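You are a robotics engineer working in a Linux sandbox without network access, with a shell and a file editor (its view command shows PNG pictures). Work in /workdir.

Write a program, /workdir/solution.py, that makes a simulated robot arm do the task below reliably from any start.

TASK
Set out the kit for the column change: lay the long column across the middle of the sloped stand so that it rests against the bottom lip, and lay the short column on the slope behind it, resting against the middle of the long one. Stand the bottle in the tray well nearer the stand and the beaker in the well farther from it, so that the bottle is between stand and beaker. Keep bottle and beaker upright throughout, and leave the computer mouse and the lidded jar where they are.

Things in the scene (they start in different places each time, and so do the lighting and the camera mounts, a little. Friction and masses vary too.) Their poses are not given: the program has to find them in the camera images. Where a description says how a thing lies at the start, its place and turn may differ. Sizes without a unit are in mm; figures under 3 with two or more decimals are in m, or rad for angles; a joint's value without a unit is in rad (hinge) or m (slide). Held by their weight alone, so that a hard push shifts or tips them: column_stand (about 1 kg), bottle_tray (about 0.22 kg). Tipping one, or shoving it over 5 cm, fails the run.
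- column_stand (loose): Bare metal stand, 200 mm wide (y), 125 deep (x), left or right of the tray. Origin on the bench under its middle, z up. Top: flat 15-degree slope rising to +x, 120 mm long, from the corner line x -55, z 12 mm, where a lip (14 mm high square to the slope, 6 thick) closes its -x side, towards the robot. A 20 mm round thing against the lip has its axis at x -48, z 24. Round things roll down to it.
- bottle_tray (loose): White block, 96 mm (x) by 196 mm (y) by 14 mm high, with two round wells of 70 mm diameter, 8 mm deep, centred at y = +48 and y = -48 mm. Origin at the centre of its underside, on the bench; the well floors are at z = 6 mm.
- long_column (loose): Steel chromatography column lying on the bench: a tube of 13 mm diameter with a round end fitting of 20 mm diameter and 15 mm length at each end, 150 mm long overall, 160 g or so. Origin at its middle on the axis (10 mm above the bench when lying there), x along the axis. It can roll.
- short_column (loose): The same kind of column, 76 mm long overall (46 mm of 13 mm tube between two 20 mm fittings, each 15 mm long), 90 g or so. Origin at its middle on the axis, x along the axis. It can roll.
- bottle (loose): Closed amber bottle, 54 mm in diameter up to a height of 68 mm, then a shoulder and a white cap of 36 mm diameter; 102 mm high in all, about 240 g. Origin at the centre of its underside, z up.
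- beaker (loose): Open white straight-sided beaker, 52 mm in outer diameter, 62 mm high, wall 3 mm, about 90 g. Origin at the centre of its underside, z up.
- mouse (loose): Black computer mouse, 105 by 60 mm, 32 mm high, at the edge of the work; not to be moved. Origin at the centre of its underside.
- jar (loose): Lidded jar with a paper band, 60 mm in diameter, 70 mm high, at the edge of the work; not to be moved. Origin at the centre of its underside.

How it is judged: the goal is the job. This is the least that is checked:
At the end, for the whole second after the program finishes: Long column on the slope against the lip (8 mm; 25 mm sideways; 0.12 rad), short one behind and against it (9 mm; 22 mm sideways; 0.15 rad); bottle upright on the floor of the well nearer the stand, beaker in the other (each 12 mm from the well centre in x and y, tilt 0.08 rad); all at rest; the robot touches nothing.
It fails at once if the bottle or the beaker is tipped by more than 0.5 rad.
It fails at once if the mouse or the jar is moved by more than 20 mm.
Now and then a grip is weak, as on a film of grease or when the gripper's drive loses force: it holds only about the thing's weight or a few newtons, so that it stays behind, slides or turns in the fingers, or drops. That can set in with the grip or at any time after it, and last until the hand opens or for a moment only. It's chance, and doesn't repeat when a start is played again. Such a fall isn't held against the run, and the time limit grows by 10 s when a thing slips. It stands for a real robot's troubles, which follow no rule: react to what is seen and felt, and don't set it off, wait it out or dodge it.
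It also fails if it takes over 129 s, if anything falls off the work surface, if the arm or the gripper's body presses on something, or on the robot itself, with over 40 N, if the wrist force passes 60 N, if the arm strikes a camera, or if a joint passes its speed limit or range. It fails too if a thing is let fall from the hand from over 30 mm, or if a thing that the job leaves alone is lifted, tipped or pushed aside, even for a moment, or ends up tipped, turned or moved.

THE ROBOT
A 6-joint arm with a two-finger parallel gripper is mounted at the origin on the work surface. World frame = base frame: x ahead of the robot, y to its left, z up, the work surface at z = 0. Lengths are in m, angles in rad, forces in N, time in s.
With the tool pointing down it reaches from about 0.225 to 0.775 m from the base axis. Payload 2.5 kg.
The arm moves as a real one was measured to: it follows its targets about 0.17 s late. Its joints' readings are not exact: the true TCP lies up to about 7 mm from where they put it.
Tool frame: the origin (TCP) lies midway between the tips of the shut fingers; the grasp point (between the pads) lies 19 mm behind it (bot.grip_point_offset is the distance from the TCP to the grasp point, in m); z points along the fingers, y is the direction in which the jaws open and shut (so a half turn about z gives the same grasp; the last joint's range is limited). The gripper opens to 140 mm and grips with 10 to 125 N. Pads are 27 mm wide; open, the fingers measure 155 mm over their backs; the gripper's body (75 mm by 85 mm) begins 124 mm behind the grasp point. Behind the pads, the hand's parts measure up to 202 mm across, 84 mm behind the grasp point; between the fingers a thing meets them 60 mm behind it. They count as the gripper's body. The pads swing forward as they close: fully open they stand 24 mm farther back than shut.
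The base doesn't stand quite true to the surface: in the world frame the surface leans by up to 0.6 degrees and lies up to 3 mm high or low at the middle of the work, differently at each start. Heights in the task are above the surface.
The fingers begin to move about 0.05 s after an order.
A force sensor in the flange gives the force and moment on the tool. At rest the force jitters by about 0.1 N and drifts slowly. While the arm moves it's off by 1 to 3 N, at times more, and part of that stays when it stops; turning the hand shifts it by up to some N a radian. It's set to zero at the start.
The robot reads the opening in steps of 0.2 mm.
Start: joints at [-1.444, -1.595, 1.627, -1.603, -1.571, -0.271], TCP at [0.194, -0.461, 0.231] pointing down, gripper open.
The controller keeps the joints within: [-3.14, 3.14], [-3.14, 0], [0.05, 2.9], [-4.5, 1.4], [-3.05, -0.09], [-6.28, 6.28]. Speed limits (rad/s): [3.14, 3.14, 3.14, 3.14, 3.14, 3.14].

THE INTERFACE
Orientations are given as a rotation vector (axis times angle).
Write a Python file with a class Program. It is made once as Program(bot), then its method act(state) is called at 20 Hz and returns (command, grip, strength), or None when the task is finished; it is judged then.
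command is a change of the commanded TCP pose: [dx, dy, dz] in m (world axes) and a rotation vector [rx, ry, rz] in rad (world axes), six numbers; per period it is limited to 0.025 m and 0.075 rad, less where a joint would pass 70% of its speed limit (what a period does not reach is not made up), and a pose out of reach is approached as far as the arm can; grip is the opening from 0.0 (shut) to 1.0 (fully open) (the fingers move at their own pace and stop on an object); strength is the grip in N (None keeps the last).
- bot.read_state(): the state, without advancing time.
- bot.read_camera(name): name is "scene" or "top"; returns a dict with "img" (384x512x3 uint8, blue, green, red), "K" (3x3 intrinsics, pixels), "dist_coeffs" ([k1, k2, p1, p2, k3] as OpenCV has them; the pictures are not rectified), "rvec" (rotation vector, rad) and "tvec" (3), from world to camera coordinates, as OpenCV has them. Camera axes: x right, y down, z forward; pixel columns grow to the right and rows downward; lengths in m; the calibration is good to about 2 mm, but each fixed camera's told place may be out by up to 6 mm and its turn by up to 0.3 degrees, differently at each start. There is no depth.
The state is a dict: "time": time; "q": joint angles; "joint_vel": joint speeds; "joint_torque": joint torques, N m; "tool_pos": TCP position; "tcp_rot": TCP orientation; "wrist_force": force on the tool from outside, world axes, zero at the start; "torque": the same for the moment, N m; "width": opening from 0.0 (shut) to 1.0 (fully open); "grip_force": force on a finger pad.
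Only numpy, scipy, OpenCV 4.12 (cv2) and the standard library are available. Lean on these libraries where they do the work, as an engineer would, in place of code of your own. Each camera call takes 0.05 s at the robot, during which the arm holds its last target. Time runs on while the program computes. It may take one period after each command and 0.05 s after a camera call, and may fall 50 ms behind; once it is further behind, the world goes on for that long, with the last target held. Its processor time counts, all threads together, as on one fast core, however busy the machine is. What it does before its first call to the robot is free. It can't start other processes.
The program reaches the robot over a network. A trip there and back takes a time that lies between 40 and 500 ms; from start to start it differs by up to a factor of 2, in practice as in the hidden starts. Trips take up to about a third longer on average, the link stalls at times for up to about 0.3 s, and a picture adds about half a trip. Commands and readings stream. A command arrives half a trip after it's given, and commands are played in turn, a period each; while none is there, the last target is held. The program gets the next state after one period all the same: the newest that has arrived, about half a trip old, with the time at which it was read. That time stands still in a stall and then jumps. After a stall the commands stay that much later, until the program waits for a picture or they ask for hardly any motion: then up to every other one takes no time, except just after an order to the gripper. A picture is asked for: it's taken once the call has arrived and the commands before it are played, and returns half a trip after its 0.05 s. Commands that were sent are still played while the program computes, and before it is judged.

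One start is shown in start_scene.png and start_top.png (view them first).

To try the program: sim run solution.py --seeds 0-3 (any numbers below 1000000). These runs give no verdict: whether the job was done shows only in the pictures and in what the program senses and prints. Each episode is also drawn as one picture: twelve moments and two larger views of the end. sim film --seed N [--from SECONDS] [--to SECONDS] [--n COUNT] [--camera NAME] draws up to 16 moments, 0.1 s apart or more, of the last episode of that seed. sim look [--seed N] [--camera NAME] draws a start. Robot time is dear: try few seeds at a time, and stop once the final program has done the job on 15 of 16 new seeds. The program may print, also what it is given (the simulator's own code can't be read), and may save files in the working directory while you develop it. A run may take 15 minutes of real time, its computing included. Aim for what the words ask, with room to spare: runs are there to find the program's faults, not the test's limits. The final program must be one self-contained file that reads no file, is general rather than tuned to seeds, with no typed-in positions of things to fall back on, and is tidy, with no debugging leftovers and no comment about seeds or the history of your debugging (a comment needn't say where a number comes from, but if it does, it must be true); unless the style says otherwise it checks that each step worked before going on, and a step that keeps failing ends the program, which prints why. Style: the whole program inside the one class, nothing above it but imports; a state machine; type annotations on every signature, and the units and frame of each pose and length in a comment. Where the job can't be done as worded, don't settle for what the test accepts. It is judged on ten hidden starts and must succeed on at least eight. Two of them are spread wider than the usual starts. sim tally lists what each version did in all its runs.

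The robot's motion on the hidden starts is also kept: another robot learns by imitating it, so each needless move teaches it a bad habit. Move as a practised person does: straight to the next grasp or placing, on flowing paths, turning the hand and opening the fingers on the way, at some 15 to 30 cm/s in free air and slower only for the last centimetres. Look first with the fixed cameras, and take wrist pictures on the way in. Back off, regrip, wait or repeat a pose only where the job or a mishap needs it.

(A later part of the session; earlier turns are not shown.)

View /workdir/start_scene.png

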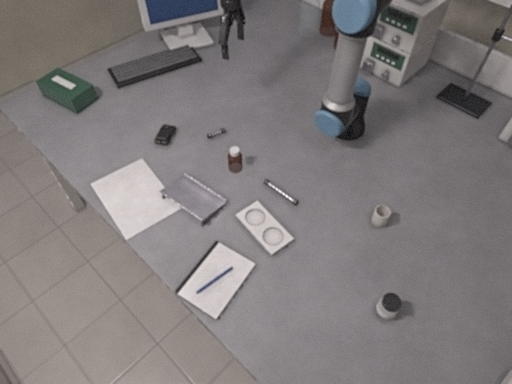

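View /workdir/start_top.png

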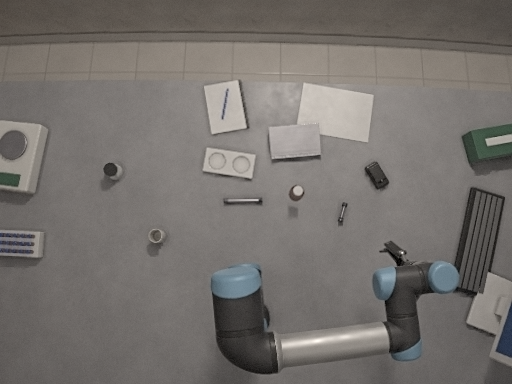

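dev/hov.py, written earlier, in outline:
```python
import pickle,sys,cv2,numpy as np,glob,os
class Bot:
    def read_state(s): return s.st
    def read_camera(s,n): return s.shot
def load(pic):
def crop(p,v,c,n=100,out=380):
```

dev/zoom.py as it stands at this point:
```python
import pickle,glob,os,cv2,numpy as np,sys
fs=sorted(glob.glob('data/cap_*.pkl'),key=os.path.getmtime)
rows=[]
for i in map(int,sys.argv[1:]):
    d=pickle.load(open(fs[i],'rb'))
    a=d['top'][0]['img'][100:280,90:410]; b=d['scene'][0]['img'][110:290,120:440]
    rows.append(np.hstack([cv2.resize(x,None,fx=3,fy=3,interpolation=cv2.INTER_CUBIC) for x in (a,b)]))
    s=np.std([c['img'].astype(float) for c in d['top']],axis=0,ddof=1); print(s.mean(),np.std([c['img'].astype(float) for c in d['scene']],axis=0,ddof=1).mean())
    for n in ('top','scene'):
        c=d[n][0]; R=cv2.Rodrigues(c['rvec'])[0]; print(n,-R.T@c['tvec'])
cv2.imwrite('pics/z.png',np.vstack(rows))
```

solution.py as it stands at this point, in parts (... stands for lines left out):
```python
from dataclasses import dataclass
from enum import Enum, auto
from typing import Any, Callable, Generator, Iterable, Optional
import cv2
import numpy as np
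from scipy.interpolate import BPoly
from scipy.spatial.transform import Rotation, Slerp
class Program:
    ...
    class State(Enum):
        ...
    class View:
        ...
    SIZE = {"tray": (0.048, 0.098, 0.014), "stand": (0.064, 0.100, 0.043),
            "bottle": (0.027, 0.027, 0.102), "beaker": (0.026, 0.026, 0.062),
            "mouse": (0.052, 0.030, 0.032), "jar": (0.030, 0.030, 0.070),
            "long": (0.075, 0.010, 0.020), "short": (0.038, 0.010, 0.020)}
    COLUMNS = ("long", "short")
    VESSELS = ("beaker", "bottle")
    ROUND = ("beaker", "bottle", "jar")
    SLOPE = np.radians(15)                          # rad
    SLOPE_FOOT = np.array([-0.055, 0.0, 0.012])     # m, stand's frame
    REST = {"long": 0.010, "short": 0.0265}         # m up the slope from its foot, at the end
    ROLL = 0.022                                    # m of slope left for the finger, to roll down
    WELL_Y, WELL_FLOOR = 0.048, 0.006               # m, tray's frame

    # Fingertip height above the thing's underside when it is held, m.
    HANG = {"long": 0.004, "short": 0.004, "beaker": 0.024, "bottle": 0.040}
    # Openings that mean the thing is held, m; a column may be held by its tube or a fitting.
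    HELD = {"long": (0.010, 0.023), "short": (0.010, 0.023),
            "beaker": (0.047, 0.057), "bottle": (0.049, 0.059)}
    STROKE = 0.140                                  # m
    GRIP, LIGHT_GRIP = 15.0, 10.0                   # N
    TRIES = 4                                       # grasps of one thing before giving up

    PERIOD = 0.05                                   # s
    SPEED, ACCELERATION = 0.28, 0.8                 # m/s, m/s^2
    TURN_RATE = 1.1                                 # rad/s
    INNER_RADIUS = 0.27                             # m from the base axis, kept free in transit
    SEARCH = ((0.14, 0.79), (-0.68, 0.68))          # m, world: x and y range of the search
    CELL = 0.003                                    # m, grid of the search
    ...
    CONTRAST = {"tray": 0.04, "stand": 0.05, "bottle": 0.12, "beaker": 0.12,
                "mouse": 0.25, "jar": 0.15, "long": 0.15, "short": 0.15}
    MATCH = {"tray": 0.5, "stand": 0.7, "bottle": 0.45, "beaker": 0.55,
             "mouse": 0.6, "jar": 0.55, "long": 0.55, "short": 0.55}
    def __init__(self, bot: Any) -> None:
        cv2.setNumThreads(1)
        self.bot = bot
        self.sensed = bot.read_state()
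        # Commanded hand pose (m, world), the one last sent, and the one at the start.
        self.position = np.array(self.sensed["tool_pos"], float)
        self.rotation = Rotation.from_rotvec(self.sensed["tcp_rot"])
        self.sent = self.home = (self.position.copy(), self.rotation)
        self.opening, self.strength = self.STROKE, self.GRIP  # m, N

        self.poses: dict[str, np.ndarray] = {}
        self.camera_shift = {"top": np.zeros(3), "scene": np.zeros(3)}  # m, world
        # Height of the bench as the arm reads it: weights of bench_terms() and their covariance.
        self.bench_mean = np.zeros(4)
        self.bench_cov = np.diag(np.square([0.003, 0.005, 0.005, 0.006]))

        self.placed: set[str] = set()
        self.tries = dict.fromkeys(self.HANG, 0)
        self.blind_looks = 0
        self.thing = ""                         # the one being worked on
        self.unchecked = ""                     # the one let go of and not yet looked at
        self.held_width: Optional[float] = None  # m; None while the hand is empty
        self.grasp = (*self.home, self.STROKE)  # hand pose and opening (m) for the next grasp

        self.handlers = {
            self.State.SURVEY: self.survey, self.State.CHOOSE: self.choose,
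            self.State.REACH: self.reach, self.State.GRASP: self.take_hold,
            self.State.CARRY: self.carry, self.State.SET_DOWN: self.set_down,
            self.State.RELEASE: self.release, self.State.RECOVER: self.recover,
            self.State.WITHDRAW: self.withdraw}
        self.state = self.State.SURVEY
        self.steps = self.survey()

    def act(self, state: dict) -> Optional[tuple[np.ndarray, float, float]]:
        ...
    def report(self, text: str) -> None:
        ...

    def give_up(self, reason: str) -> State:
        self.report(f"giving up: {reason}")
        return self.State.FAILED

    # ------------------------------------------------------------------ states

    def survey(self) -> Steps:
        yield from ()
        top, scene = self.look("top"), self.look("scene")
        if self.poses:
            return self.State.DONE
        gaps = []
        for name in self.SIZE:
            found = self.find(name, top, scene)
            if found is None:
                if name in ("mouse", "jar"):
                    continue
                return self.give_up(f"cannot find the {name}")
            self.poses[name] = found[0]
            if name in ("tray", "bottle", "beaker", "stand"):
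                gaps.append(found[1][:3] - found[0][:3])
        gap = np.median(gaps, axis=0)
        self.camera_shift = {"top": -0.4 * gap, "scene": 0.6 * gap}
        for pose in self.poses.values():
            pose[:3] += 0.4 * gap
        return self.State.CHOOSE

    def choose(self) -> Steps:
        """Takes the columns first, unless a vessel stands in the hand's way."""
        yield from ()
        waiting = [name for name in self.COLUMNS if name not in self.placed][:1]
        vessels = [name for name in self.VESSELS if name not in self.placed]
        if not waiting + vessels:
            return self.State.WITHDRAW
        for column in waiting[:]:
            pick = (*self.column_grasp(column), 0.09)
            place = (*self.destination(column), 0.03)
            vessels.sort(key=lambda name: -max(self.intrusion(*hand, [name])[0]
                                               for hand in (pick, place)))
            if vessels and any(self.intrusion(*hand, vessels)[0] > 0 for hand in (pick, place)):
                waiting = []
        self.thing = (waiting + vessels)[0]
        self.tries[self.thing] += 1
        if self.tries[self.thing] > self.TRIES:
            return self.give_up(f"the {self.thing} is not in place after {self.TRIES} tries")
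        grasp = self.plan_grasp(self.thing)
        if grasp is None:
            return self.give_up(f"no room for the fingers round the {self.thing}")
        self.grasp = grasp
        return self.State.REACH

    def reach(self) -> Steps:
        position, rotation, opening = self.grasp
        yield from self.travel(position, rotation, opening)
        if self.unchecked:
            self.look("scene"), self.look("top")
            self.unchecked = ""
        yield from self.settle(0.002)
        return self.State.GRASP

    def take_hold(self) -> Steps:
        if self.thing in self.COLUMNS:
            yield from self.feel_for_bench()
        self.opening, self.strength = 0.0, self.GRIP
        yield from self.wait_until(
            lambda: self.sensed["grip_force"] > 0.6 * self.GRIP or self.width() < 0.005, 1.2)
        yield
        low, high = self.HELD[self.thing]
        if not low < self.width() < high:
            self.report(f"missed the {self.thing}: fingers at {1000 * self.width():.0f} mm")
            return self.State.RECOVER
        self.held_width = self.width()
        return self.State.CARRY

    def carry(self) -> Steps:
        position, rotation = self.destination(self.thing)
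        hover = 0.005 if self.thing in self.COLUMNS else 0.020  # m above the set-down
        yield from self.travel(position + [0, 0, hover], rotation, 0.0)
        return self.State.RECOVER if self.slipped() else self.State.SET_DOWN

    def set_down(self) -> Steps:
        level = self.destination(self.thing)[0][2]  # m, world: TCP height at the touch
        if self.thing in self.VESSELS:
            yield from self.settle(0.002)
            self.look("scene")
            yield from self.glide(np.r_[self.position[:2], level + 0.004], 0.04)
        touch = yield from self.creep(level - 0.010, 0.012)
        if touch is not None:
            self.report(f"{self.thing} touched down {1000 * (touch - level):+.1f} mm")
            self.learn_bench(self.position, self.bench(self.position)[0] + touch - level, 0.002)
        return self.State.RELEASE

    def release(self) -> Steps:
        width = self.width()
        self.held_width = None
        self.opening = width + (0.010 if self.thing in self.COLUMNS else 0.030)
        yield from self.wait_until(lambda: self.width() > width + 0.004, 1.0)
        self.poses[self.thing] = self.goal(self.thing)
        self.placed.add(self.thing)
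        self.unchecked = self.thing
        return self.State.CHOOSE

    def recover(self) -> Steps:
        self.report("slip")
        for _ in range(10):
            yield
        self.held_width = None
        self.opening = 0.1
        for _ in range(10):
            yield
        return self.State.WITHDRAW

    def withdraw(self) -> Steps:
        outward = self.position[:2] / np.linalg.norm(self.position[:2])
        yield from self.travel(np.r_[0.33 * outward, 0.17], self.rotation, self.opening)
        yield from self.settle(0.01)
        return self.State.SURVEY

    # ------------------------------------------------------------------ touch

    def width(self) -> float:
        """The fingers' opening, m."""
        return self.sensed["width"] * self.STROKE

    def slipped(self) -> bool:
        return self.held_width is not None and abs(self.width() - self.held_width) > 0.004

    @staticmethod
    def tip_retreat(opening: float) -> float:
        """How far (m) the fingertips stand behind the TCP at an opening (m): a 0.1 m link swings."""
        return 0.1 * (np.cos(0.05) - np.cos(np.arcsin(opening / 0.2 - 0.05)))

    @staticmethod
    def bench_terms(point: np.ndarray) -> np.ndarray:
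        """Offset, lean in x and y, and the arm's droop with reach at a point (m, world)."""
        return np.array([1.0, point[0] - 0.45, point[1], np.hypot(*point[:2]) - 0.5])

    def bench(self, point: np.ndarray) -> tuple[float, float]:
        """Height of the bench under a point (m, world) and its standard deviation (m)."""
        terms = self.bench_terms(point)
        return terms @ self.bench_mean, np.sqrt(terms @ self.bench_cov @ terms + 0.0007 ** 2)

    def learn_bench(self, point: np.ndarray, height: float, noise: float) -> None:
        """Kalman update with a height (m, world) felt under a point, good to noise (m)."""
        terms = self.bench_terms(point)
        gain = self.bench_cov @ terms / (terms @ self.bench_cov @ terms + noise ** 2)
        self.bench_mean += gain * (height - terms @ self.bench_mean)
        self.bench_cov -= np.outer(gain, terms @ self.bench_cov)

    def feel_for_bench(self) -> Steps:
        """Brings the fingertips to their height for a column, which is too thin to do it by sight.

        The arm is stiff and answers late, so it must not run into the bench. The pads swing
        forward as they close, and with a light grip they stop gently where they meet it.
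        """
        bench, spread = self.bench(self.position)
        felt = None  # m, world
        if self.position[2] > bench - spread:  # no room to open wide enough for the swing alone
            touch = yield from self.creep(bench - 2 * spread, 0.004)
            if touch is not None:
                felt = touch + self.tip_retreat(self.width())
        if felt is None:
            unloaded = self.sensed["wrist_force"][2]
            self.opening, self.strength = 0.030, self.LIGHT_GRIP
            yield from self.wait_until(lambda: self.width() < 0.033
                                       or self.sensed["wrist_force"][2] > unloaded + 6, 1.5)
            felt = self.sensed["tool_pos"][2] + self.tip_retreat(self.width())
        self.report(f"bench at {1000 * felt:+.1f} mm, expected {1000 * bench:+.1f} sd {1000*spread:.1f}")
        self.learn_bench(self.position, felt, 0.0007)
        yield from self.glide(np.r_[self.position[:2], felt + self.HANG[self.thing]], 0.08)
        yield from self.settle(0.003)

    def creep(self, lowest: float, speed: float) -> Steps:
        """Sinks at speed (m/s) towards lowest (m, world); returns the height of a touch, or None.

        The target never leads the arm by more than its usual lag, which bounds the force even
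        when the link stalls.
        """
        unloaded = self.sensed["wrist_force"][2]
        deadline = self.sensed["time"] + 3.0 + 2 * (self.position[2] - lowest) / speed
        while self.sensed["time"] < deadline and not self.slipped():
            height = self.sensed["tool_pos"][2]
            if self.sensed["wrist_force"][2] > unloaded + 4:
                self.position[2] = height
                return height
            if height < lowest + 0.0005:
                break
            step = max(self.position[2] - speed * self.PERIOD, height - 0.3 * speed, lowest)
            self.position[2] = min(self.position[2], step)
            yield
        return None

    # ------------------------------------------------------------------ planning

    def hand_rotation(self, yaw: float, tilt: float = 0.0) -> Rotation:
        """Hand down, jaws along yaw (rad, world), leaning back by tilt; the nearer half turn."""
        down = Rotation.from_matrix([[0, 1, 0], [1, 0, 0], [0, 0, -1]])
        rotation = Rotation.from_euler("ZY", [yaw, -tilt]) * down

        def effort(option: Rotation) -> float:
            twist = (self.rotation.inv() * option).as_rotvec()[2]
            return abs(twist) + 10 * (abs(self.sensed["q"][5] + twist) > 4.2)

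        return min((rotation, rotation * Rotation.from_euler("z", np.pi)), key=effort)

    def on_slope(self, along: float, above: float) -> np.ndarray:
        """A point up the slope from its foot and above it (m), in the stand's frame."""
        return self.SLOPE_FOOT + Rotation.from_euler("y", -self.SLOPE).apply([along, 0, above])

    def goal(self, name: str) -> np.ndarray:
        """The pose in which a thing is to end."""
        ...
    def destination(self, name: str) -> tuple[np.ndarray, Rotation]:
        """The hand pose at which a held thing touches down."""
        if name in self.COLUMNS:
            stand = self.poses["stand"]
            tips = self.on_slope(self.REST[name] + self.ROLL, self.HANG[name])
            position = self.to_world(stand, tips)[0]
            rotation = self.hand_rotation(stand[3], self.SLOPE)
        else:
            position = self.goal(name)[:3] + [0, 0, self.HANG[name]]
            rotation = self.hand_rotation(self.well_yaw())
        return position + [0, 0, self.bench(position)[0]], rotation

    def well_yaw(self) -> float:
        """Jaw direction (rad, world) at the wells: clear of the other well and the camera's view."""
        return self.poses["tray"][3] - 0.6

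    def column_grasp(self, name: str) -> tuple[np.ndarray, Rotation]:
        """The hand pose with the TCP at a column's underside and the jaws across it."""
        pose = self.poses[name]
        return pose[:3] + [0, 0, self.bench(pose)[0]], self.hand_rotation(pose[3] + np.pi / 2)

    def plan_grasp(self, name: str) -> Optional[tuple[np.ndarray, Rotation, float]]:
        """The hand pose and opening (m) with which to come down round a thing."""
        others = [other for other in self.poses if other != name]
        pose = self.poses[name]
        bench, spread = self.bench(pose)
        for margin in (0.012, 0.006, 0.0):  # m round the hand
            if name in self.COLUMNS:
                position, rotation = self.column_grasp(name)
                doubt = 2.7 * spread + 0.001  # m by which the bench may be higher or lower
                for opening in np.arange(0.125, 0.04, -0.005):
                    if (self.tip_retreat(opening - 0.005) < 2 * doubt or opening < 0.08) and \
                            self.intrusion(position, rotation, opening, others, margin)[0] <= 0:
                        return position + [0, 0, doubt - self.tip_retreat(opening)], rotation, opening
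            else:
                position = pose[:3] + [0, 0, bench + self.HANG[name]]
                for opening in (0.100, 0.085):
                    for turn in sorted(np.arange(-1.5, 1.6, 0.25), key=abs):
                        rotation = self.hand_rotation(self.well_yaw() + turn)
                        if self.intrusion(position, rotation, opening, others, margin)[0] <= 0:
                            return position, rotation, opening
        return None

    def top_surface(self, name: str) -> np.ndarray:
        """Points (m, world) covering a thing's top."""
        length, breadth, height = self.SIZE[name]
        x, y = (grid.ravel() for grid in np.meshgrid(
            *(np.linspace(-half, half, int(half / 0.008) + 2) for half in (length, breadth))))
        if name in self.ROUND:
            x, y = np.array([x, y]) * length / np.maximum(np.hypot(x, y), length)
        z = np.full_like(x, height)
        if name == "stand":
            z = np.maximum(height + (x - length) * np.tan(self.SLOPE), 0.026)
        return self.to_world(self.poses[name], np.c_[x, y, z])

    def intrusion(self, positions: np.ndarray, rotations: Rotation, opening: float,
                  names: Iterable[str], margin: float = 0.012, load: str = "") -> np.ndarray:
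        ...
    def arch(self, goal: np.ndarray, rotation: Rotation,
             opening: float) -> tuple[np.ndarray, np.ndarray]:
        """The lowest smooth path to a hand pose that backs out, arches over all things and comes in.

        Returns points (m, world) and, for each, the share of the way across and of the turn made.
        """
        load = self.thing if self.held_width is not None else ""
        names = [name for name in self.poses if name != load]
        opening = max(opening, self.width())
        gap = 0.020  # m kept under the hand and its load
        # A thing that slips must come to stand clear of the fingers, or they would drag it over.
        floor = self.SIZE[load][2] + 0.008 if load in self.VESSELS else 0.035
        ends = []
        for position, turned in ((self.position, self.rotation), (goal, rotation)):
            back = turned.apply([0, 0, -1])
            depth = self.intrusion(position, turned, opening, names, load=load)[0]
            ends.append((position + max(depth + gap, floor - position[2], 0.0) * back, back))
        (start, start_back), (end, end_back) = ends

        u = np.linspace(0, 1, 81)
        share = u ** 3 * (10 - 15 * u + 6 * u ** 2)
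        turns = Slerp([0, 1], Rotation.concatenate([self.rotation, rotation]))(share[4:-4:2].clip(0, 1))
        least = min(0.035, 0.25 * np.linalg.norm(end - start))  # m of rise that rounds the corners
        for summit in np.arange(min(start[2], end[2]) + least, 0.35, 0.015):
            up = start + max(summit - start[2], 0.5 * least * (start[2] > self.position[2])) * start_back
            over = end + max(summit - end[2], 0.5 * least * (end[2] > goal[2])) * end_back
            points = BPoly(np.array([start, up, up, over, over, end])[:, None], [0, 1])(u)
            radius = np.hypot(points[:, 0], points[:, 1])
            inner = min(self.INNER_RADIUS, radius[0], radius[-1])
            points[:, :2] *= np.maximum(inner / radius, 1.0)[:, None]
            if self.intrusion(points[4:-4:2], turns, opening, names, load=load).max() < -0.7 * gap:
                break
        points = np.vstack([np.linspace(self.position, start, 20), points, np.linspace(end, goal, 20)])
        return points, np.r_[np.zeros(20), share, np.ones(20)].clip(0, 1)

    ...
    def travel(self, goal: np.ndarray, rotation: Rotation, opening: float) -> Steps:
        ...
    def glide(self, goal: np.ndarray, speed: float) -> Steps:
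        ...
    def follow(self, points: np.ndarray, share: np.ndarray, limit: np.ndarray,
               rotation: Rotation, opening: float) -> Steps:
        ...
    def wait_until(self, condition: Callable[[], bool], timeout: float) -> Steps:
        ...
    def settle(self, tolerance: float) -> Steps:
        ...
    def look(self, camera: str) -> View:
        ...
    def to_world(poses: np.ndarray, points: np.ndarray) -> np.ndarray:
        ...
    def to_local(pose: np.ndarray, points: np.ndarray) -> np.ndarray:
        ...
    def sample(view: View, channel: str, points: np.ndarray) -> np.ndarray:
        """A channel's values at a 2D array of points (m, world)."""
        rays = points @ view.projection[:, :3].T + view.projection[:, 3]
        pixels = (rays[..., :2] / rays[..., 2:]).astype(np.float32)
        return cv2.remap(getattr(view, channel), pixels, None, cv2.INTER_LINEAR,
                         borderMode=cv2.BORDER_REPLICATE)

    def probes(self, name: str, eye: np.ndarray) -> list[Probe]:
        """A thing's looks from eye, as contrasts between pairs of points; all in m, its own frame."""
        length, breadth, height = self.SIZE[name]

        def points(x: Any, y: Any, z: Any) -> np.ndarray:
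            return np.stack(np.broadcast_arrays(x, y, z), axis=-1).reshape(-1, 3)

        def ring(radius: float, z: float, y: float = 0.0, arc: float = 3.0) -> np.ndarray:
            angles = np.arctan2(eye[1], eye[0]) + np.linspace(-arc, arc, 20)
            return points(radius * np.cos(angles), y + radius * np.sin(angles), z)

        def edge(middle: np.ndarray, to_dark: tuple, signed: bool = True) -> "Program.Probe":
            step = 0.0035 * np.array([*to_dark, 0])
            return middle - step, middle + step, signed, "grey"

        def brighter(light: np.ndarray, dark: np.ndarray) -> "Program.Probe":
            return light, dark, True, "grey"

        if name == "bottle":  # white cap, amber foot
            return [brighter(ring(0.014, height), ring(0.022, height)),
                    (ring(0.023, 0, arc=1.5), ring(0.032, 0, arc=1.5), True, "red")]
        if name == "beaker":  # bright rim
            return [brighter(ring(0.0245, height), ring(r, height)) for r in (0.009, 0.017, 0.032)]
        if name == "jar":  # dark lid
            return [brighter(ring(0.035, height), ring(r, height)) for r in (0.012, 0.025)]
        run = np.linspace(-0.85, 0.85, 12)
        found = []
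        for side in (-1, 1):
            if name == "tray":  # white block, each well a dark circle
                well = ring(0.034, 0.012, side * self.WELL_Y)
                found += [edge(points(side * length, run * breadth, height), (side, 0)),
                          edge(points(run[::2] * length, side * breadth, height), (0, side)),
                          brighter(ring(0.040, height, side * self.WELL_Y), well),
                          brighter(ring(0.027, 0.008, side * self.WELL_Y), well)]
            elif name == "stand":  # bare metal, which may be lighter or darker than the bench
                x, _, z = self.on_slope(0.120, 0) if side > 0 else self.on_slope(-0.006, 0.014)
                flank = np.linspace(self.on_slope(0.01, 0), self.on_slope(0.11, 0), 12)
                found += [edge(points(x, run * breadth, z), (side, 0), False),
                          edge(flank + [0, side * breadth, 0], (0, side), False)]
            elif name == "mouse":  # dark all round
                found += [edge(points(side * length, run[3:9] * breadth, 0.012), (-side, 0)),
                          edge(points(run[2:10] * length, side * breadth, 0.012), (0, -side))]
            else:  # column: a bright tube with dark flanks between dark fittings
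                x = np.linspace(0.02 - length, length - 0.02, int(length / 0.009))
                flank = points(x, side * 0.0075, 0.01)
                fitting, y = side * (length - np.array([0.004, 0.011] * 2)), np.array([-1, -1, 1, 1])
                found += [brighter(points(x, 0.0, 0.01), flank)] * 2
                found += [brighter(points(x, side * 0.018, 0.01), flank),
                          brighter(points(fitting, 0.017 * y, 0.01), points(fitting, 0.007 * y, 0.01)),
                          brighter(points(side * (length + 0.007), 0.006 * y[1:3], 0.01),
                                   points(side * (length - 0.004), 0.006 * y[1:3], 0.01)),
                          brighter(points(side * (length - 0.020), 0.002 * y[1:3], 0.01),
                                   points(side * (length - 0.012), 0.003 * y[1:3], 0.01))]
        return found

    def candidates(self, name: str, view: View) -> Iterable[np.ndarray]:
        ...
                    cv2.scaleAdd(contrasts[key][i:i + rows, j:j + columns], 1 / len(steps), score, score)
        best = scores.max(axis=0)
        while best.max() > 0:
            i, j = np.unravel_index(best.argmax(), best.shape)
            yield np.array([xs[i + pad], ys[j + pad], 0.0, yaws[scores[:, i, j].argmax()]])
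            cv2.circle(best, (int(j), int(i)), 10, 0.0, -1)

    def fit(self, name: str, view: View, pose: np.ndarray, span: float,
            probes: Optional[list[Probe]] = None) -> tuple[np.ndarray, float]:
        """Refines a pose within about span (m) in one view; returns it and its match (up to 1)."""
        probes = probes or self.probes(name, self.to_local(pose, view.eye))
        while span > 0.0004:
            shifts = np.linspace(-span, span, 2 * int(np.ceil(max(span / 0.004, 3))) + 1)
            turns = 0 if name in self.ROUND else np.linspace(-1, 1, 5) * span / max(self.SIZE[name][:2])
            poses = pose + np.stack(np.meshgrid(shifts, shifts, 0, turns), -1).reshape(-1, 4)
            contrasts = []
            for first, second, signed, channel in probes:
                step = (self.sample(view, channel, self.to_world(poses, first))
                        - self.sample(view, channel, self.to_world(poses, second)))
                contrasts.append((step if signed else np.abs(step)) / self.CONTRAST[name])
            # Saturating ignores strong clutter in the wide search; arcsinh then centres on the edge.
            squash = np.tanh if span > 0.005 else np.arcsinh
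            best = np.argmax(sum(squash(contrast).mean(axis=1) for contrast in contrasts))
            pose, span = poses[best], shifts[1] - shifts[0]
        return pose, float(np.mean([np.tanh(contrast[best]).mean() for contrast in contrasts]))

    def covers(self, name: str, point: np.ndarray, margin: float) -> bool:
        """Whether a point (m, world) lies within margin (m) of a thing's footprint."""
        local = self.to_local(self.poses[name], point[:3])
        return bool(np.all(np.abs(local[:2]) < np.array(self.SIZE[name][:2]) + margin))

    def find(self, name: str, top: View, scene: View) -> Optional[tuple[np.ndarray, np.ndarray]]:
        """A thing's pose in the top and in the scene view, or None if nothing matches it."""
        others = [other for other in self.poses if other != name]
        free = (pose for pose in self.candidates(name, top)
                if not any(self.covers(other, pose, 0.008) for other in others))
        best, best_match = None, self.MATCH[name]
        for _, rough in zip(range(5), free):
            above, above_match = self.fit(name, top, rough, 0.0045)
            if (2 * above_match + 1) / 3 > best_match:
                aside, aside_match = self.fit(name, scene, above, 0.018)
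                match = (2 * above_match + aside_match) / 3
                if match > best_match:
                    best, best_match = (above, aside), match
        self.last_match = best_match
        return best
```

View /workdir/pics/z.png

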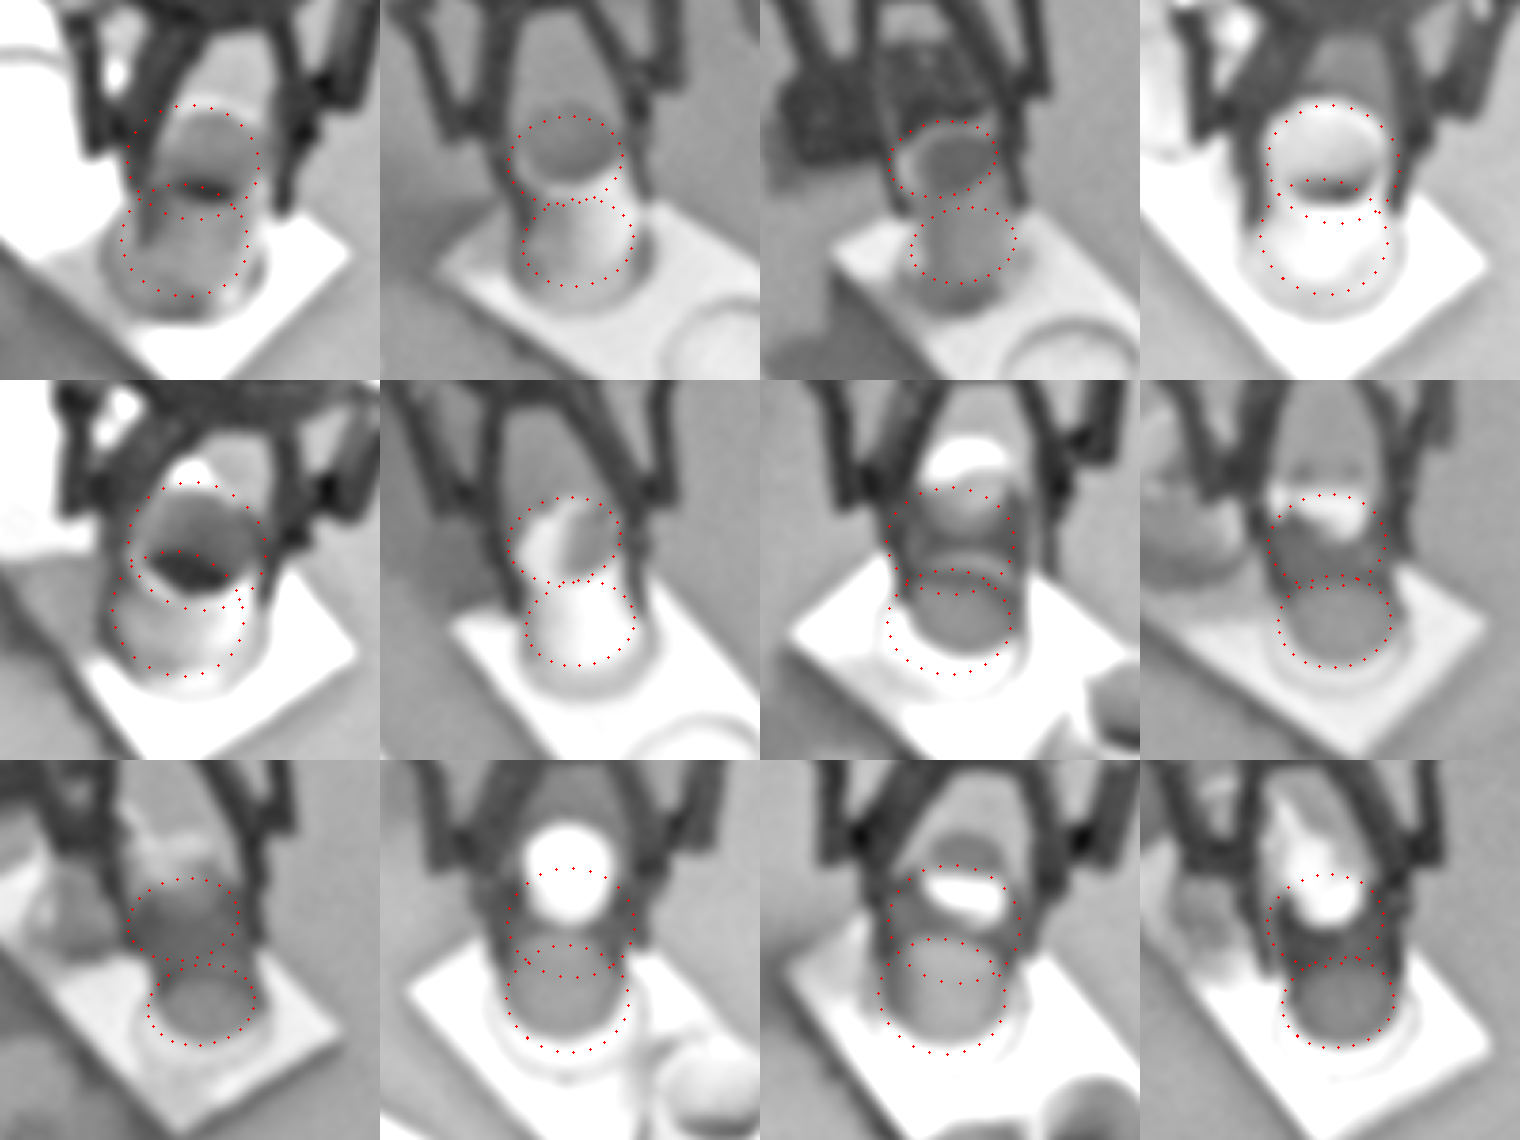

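```bash
cd /workdir; python3 - <<'E'
s=open('solution.py').read()
a=s.index("    def survey(self)"); b=s.index("    # ------------------------------------------------------------------ touch")
s=s[:a]+'''    def survey(self) -> Steps:
        """Finds everything at the start; later, checks the work and finds what was lost."""
        yield from ()
        top, scene = self.look("top"), self.look("scene")
        if not self.poses:
            self.map_bench(top, scene)
        for name in self.SIZE:
            if name not in ("mouse", "jar") and not self.locate(name, top, scene):
                self.blind_looks += 1
                if self.blind_looks > 3:
                    return self.give_up(f"cannot find the {name} lying or standing as it should")
                return self.State.WITHDRAW
        if self.lost in self.COLUMNS and not self.at_rest(self.lost):
            return self.State.SURVEY
        # A vessel that fell may be perched on a well's rim, so it is always set down afresh.
        self.placed = {name for name in (*self.COLUMNS, *self.placed)
                       if self.in_place(name, self.poses[name])}
        self.lost, self.unchecked, self.blind_looks = "", "", 0
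        if len(self.placed) < len(self.HANG):
            return self.State.CHOOSE
        self.report("all in place; off by " + ", ".join(
            "{} ({:+.0f}, {:+.0f}) mm".format(name, *1000 * self.offset(name, self.poses[name])[:2])
            for name in self.HANG))
        return self.State.DONE

    def choose(self) -> Steps:
        """Takes the columns first, unless a vessel stands in the hand's way."""
        yield from ()
        columns = [name for name in self.COLUMNS if name not in self.placed]
        vessels = [name for name in self.VESSELS if name not in self.placed]
        if not columns + vessels:
            return self.State.WITHDRAW
        hands = [hand for name in columns[:1]
                 for hand in ((*self.column_grasp(name), 0.09), (*self.destination(name), 0.03))]
        blocking = [name for name in vessels
                    if any(self.intrusion(*hand, [name])[0] > 0 for hand in hands)]
        for self.thing in blocking + columns[:1] + vessels:
            grasp = self.plan_grasp(self.thing)
            if grasp is not None and self.tries[self.thing] < self.TRIES:
                self.tries[self.thing] += 1
                self.grasp = grasp
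                return self.State.REACH
        name = (columns + vessels)[0]
        return self.give_up(f"the {name} is not in place after {self.TRIES} tries"
                            if self.tries[name] == self.TRIES else f"no room to grasp the {name}")

    def reach(self) -> Steps:
        """Goes to the grasp. The last placing is checked while the arm catches up."""
        yield from self.travel(*self.grasp)
        if self.unchecked and not self.confirm(self.unchecked):
            self.report(f"the {self.unchecked} does not seem to be in place")
            return self.State.WITHDRAW
        self.unchecked = ""
        yield from self.settle(0.004)
        return self.State.GRASP

    def take_hold(self) -> Steps:
        self.empty_force = self.sensed["wrist_force"][2]
        if self.thing in self.COLUMNS:
            yield from self.feel_for_bench()
        self.opening, self.strength = 0.0, self.GRIP
        low, high = self.HELD[self.thing]
        yield from self.wait_until(lambda: self.width() < low or (
            self.width() < high and self.sensed["grip_force"] > 0.6 * self.GRIP), 1.0)
        yield
        if not low < self.width() < high or self.sensed["grip_force"] < 0.4 * self.GRIP:
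            self.report(f"no firm hold on the {self.thing}: {1000 * self.width():.0f} mm, "
                        f"{self.sensed['grip_force']:.0f} N")
            yield from self.let_go(self.grasp[2])
            self.lost = self.thing
            return self.State.WITHDRAW
        self.held_width = self.width()
        return self.State.CARRY

    def carry(self) -> Steps:
        position, rotation = self.destination(self.thing)
        hover = 0.008 if self.thing in self.COLUMNS else 0.020  # m above the touch-down
        yield from self.travel(position + [0, 0, hover], rotation, 0.0)
        return self.State.RECOVER if self.slipped() else self.State.SET_DOWN

    def set_down(self) -> Steps:
        """Lowers the thing until it is felt to rest; a vessel is first centred over its well."""
        level = self.destination(self.thing)[0][2]  # m, world: expected TCP height at the touch
        if self.thing in self.COLUMNS:
            touch = yield from self.creep(level, level - 0.010, 0.012)
        else:
            yield from self.settle(0.004)
            shift = np.zeros(3)
            if self.sensed["wrist_force"][2] < self.empty_force + 4:  # it hangs free
                shift = self.aim(self.position[2] - level, sure_of_height=False)
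            for _ in range(3):
                yield from self.glide(self.position + shift, 0.06)
                touch = yield from self.creep(level, level - 0.014, 0.012)
                if touch is None or touch < level + 0.004:
                    break
                # Early: on the rim, or on the floor after sliding in the fingers. Split the difference.
                shift = self.aim(0.004, sure_of_height=True)
                if np.linalg.norm(shift) < 0.005:
                    break
                self.report(f"the {self.thing} met the rim of its well")
                yield from self.glide(self.position + [0, 0, 0.010], 0.06)
            else:
                return self.State.RECOVER
        if self.slipped():
            return self.State.RECOVER
        if touch is not None and abs(touch - level) < 0.007:
            self.learn_bench(self.position, self.bench(self.position)[0] + touch - level, 0.002)
        self.report(f"{self.thing} set down" + (f" {1000 * (touch - level):+.1f} mm" if touch else " unfelt"))
        return self.State.RELEASE

    def release(self) -> Steps:
        if not (yield from self.let_go(self.width() + (0.010 if self.thing in self.COLUMNS else 0.030))):
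            return self.give_up(f"the fingers do not open to let go of the {self.thing}")
        self.poses[self.thing] = self.goal(self.thing)
        self.placed.add(self.thing)
        self.unchecked = self.thing
        return self.State.CHOOSE

    def recover(self) -> Steps:
        """After a slip: if the thing still hangs in the fingers, puts it back where it came from."""
        self.report(f"lost a proper hold on the {self.thing}")
        yield from self.settle(0.002)
        position, rotation, opening = self.grasp
        if self.width() > 0.008:
            self.held_width = self.width()
            if np.linalg.norm((self.position - position)[:2]) > 0.015:
                lowest_hang = self.SIZE[self.thing][2] - self.HANG[self.thing]  # m it may have slid
                yield from self.travel(position + [0, 0, lowest_hang + 0.02], rotation, 0.0)
            level = self.poses[self.thing][2] + self.bench(position)[0] + self.HANG[self.thing]
            yield from self.creep(level, level - 0.002, 0.012)
            yield from self.let_go(self.width() + 0.030)
        self.held_width = None
        self.lost = self.thing
        return self.State.WITHDRAW

    def withdraw(self) -> Steps:
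        """Draws back towards the base; to look for something lost, also swings aside."""
        bearing = np.arctan2(self.position[1], self.position[0])  # rad, world
        if self.blind_looks:
            bearing = 1.2 * (-1) ** self.blind_looks
        elif self.lost:
            bearing += 0.7 if bearing < -0.5 or 0 < bearing < 0.5 else -0.7
        lookout = np.array([0.32 * np.cos(bearing), 0.32 * np.sin(bearing), 0.16])  # m, world
        upright = self.hand_rotation(self.jaw_yaw())
        yield from self.travel(lookout, upright, max(self.opening, 0.08))
        yield from self.settle(0.02)
        return self.State.SURVEY

'''+s[b:]

a=s.index("    def creep(self"); b=s.index("    # ------------------------------------------------------------------ planning")
s=s[:a]+'''    def creep(self, expected: float, lowest: float, slowest: float) -> Steps:
        """Sinks until something is felt, and returns the TCP's height there; None at lowest.

        It slows to slowest (m/s) on nearing the expected height; heights are in m, world. The
        target never leads the arm by more than its usual lag, which bounds the force even when
        the link stalls.
        """
        unloaded = min(self.sensed["wrist_force"][2], self.empty_force + 2)
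        deadline = self.sensed["time"] + 3.0 + (self.position[2] - lowest) / slowest
        while self.sensed["time"] < deadline and not self.slipped():
            height = self.sensed["tool_pos"][2]
            if self.sensed["wrist_force"][2] > unloaded + 4:
                self.position[2] = height
                return height
            if height < lowest + 0.0005:
                break
            speed = np.clip(3.0 * (self.position[2] - expected), slowest, 3 * slowest)
            step = max(self.position[2] - speed * self.PERIOD, height - 0.3 * speed, lowest)
            self.position[2] = min(self.position[2], step)
            yield
        return None

    def let_go(self, opening: float) -> Steps:
        """Opens the fingers to an opening (m); returns whether they have come clear."""
        clear = min(self.width() + 0.004, opening - 0.001)
        self.held_width, self.opening = None, opening
        yield from self.wait_until(lambda: self.width() > clear, 1.5)
        return self.width() > clear

'''+s[b:]
s=s.replace("self.creep(bench - 2 * spread, 0.004)","self.creep(self.position[2], bench - 2 * spread, 0.004)")

a=s.index("        else:\n            position = self.goal(name)[:3]"); b=s.index("    def column_grasp")
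s=s[:a]+'''            return position + [0, 0, self.bench(position)[0]], rotation
        position = self.goal(name)[:3]
        position[2] += self.bench(position)[0] + self.HANG[name]
        rotation = self.clear_rotation(name, position, 0.085, 0.012)
        return position, self.hand_rotation(self.poses["tray"][3]) if rotation is None else rotation

    def clear_rotation(self, name: str, position: np.ndarray, opening: float,
                       margin: float) -> Optional[Rotation]:
        """A hand rotation with room round a vessel at a TCP position (m, world; opening, margin m).

        The jaws lie as squarely as they can across the scene camera's view of the vessel's well.
        That camera then sees it between the fingers, and an error in the camera's calibration
        along its view is the same at the grasp and at the well.
        """
        sight = self.scene_eye - self.goal(name)[:3]
        others = [other for other in self.poses if other != name]
        for turn in sorted(np.arange(-1.6, 1.7, 0.2), key=abs):
            rotation = self.hand_rotation(np.arctan2(sight[1], sight[0]) + np.pi / 2 + turn)
            if self.intrusion(position, rotation, opening, others, margin)[0] <= 0:
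                return rotation
        return None

    def offset(self, name: str, pose: np.ndarray) -> np.ndarray:
        """How far a pose is from a thing's goal: x, y (m, its holder's frame) and yaw (rad)."""
        goal = self.goal(name)
        holder = self.poses["stand" if name in self.COLUMNS else "tray"]
        x, y, _ = self.to_local(holder, pose[:3]) - self.to_local(holder, goal[:3])
        return np.array([x, y, (pose[3] - goal[3] + np.pi / 2) % np.pi - np.pi / 2])

    def in_place(self, name: str, pose: np.ndarray) -> bool:
        offset = self.offset(name, pose)
        if name in self.COLUMNS:
            return bool(np.all(np.abs(offset) < [0.008, 0.018, 0.1]))  # m, m, rad
        return bool(np.hypot(*offset[:2]) < 0.011)  # m

'''+s[b:]
s=s.replace('''                for opening in (0.100, 0.085):
                    for turn in sorted(np.arange(-1.5, 1.6, 0.25), key=abs):
                        rotation = self.hand_rotation(self.well_yaw() + turn)
                        if self.intrusion(position, rotation, opening, others, margin)[0] <= 0:
                            return position, rotation, opening
''','''                for opening in (0.100, 0.085):
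                    rotation = self.clear_rotation(name, position, opening, margin)
                    if rotation is not None:
                        return position, rotation, opening
''')
s=s.replace('''    def on_slope(self''','''    def jaw_yaw(self) -> float:
        """The direction in which the jaws now open; rad, world."""
        x, y, _ = self.rotation.apply([0, 1, 0])
        return np.arctan2(y, x)

    def on_slope(self''')
s=s.replace("        return self.to_world(self.poses[name], np.c_[x, y, z])","        return self.to_world(self.poses[name], np.c_[x, y, z + self.bench(self.poses[name])[0]])")
s=s.replace("floor - position[2], 0.0)","floor + self.bench(position)[0] - position[2], 0.0)")

# vision
s=s.replace('''    def probes(self, name: str, eye: np.ndarray) -> list[Probe]:''','''    def probes(self, name: str, eye: np.ndarray, held: bool = False) -> list[Probe]:''')
s=s.replace('''        if name == "bottle":  # white cap, amber foot
            return [brighter(ring(0.014, height), ring(0.022, height)),
                    (ring(0.023, 0, arc=1.5), ring(0.032, 0, arc=1.5), True, "red")]
''','''        if name == "bottle":  # amber foot; white cap, or over the tray a dark foot
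            inside, outside = ring(0.023, 0, arc=1.5), ring(0.031, 0, arc=1.5)
            cap = brighter(ring(0.014, height), ring(0.022, height))
            return [brighter(outside, inside) if held else cap, (inside, outside, True, "red")]
        if name == "beaker" and held:  # near rim, far rim, and its sides against the black pads
            across = np.array([-eye[1], eye[0], 0]) / np.hypot(*eye[:2])
            axis = points(0, 0, np.linspace(0.036, 0.056, 6))
            far = [ring(r, height, arc=0.9) * [-1, -1, 1] for r in (0.022, 0.030)]
            return [brighter(ring(0.026, height, arc=1.1), ring(0.019, height, arc=1.1)),
                    (*far, False, "grey"),
                    *(brighter(axis + side * 0.022 * across, axis + side * 0.030 * across)
                      for side in (-1, 1))]
''')
s=s.replace('''span: float,
            probes: Optional[list[Probe]] = None) -> tuple[np.ndarray, float]:''','''span: float,
            held: bool = False) -> tuple[np.ndarray, float]:''').replace("probes = probes or self.probes(name, self.to_local(pose, view.eye))","probes = self.probes(name, self.to_local(pose, view.eye), held)")
a=s.index("    def find(self")
s=s[:a]+'''    def support(self, name: str, pose: np.ndarray) -> float:
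        """Height above the bench (m) of what a thing at a pose would rest on."""
        if name in self.HANG and self.covers("stand", pose, 0.0):
            x = self.to_local(self.poses["stand"], pose[:3])[0]
            return self.SLOPE_FOOT[2] + (x - self.SLOPE_FOOT[0]) * np.tan(self.SLOPE)
        if name in self.HANG and self.covers("tray", pose, 0.0):
            return self.SIZE["tray"][2] if name in self.COLUMNS else self.WELL_FLOOR
        return 0.0

    def find(self, name: str, top: View, scene: View,
             taken: list[str]) -> Optional[tuple[np.ndarray, np.ndarray]]:
        """A thing's pose in the top and in the scene view, or None; it is not on what is taken."""
        free = (pose for pose in self.candidates(name, top)
                if not any(self.covers(other, pose, 0.003) for other in taken))
        best, best_match = None, self.MATCH[name]
        for _, rough in zip(range(5), free):
            rough[:3] += (top.eye - rough[:3]) * self.support(name, rough) / top.eye[2]
            above, above_match = self.fit(name, top, rough, 0.0045)
            if (2 * above_match + 1) / 3 > best_match:
                aside, aside_match = self.fit(name, scene, above, 0.018)
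                match = (2 * above_match + aside_match) / 3
                if match > best_match:
                    best, best_match = (above, aside), match
        return best

    def map_bench(self, top: View, scene: View) -> None:
        """Finds all things, and shifts both cameras' told places so that the two views agree."""
        self.scene_eye = scene.eye
        gaps = []
        for name in self.SIZE:
            found = self.find(name, top, scene, list(self.poses))
            if found is not None:
                self.poses[name] = found[0]
                if name in ("tray", *self.HANG):
                    gaps.append(found[1][:3] - found[0][:3])
        gap = np.median(gaps, axis=0) if gaps else np.zeros(3)  # m, world
        self.camera_shift = {"top": -0.4 * gap, "scene": 0.6 * gap}  # the top view is the truer
        for pose in self.poses.values():
            pose[:3] += 0.4 * gap

    def hidden(self, pose: np.ndarray, top: View) -> bool:
        """Whether the wrist may stand between a pose and the top camera."""
        wrist_height = self.position[2] + 0.35  # m, world
        sight = pose[:3] + (top.eye - pose[:3]) * wrist_height / top.eye[2]
        return bool(np.linalg.norm((sight - self.position)[:2]) < 0.18)

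    def locate(self, name: str, top: View, scene: View) -> bool:
        """Brings a thing's pose up to date; returns whether it is known."""
        if name in self.poses and name != self.lost:
            pose, match = self.fit(name, top, self.poses[name], 0.012)
            if match > self.MATCH[name]:
                self.poses[name] = pose
                return True
            if self.hidden(pose, top) and name not in self.placed:
                return True
        holders = ("tray", "stand") if name in self.HANG else ()
        found = self.find(name, top, scene, [other for other in self.poses
                                             if other not in (name, self.lost, *holders)])
        if found is not None:
            self.poses[name] = found[0]
        return found is not None

    def at_rest(self, name: str) -> bool:
        """Whether a fresh picture shows a thing where it was just seen."""
        pose, match = self.fit(name, self.look("top"), self.poses[name], 0.012)
        return match > self.MATCH[name] and np.linalg.norm((pose - self.poses[name])[:2]) < 0.003

    def confirm(self, name: str) -> bool:
        """Whether a thing just let go of is seen at its goal."""
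        view, least = self.look("top"), self.MATCH[name]
        pose, match = self.fit(name, view, self.goal(name), 0.012)
        if not (match > least and self.in_place(name, pose)) and self.hidden(pose, view):
            least *= 0.6  # the scene camera's picture is the coarser
            pose, match = self.fit(name, self.look("scene"), self.goal(name), 0.012)
        print("   confirm", name, round(match, 2), round(least, 2), np.round(self.offset(name, pose) * 1000))
        return match > least and self.in_place(name, pose)

    def aim(self, height: float, sure_of_height: bool) -> np.ndarray:
        """The shift (m, world) that centres the held vessel, at a height (m) over its well's floor."""
        scene = self.look("scene")
        tray, tray_match = self.fit("tray", scene, self.poses["tray"], 0.006)
        well = self.goal(self.thing)
        if tray_match > self.MATCH["tray"]:  # measure from the tray as this same picture shows it
            well[:3] = self.to_world(tray, self.to_local(self.poses["tray"], well[:3]))[0]
        well[2] += height
        pose, match = self.fit(self.thing, scene, well, 0.015, held=True)
        print("   aim", self.thing, round(match, 2), round(tray_match, 2), np.round((well - pose) * 1000, 1))
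        if match < self.MATCH[self.thing]:
            return np.zeros(3)
        shift = (well - pose)[:3]
        away = (well[:3] - scene.eye) * [1, 1, 0]
        away /= np.linalg.norm(away)
        if not sure_of_height and shift @ away > 0.003:
            # A vessel that has slid down in the fingers also looks nearer the camera.
            shift -= away * (shift @ away - min(0.003 + 0.5 * (shift @ away - 0.003), 0.006))
        return shift
'''
s=s.replace('''        if not self.poses:
            self.map_bench(top, scene)
        for name in self.SIZE:
            if name not in ("mouse", "jar") and not self.locate(name, top, scene):
                self.blind_looks += 1
                if self.blind_looks > 3:
                    return self.give_up(f"cannot find the {name} lying or standing as it should")
                return self.State.WITHDRAW
''','''        needed = ("tray", "stand", *self.HANG)
        if any(self.tries.values()):
            missing = [name for name in needed if not self.locate(name, top, scene)]
        else:
            self.map_bench(top, scene)
            missing = [name for name in needed if name not in self.poses]
        if missing:
            self.blind_looks += 1
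            if self.blind_looks > 2:
                return self.give_up(f"cannot find the {missing[0]}; it may have fallen over")
            return self.State.WITHDRAW
''')
s=s.replace('''        self.scene_eye = scene.eye
        gaps = []
''','''        self.scene_eye, self.poses = scene.eye, {}
        gaps = []
''').replace('''self.camera_shift = {"top": -0.4 * gap, "scene": 0.6 * gap}  # the top view is the truer''','''self.camera_shift["top"] -= 0.4 * gap  # the top view is the truer
        self.camera_shift["scene"] += 0.6 * gap''')
s=s.replace('''        if name in self.HANG and self.covers("stand", pose, 0.0):''','''        if name not in self.HANG or not {"stand", "tray"} <= self.poses.keys():
            return 0.0
        if self.covers("stand", pose, 0.0):''').replace('''if name in self.HANG and self.covers("tray", pose, 0.0):''','''if self.covers("tray", pose, 0.0):''')
s=s.replace('''        self.held_width: Optional[float] = None ''','''        self.lost = ""                          # the one that slipped and must be found again
        self.empty_force = 0.0                  # N, world z: the wrist's reading before the grasp
        self.held_width: Optional[float] = None ''')
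s=s.replace('''        # Height of the bench as''','''        self.scene_eye = np.zeros(3)  # m, world: the scene camera's position
        # Height of the bench as''')
s=s.replace("self.bench_mean = np.zeros(4)","self.bench_mean = np.array([0.003, 0.0, 0.0, 0.0])").replace("[0.003, 0.005, 0.005, 0.006]","[0.003, 0.006, 0.006, 0.010]")
s=s.replace('"beaker": 0.024, "bottle": 0.040','"beaker": 0.028, "bottle": 0.040').replace('''HELD = {"long": (0.010, 0.023), "short": (0.010, 0.023),''','''HELD = {"long": (0.009, 0.022), "short": (0.009, 0.022),''')
s=s.replace("np.arange(0.125, 0.04, -0.005)","np.arange(0.135, 0.04, -0.005)")
open('solution.py','w').write(s)
E
cat > dev/hov2.py <<'E'
from hov import *
ims=[];E={}
for f in logs:
    L,P=pickle.load(open(f,'rb'))
    if L[-1][3]!='DONE': continue
    fin={}
    for pic in P[-2:]:
        p,v=load(pic); tray,tm=p.fit('tray',v,p.poses['tray'],.006); stand,sm=p.fit('stand',v,p.poses['stand'],.006); old=p.poses['tray'].copy(); p.poses['tray']=tray
        for k in p.HANG:
            q,m=p.fit(k,v,p.goal(k),.012); fin[k,pic['name']]=((q-p.goal(k))[:2]*1000 if k in p.VESSELS else p.offset(k,q)*1000,m)
    p0,v0=load(dict(P[1],shift=P[-1]['shift'],poses=P[-1]['poses'])); t0=p0.fit('tray',v0,p0.poses['tray'],.006)[0]
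    print(f[5:],*['%s %s %s %.2f;'%(k,c,*fin[k,c]) for k in p.COLUMNS for c in('top','scene')],'absent %.2f %.2f'%tuple(p0.fit(k,v0,p0.goal(k),.012)[1] for k in p.COLUMNS))
    for pic in P:
        if pic['state']=='SET_DOWN':
            p,v=load(pic); k=p.thing; tray,tm=p.fit('tray',v,p.poses['tray'],.006); h=p.position[2]-p.destination.__func__(p,k)[0][2]; p.poses['tray']=tray
            g=p.goal(k)+[0,0,h,0]; q,m=p.fit(k,v,g,.015,True)
            print('    ',k,'hover',(q-g)[:2]*1000,'%.2f'%m,'tray %.2f'%tm,(tray-t0)[:2]*1000,'final top',fin[k,'top'][0],'%.2f'%fin[k,'top'][1],'scene',fin[k,'scene'][0],'%.2f'%fin[k,'scene'][1])
            im,draw=crop(p,v,g[:3]+[0,0,.04]); t=np.linspace(0,6.28,24)
            for z in(0,.062): draw(q[:3]+np.c_[.026*np.cos(t),.026*np.sin(t),t*0+z],(0,0,255))
            cv2.putText(im,f[7:13],(3,14),0,.5,(0,255,0),1); ims.append((k,im))
ims=[i for k,i in ims if k=='beaker'][-20:]
while len(ims)%5: ims.append(ims[0]*0)
cv2.imwrite('pics/z.png',np.vstack([np.hstack(ims[i:i+5]) for i in range(0,len(ims),5)]))
E
PYTHONPATH=dev python3 dev/hov2.py
```

View /workdir/pics/z.png

```text
Traceback (most recent call last):
  File "/workdir/dev/hov2.py", line 1, in <module>
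    from hov import *
  File "/workdir/dev/hov.py", line 1, in <module>
    import pickle,sys,cv2,numpy as np,glob,os
ModuleNotFoundError: No module named 'cv2'
```

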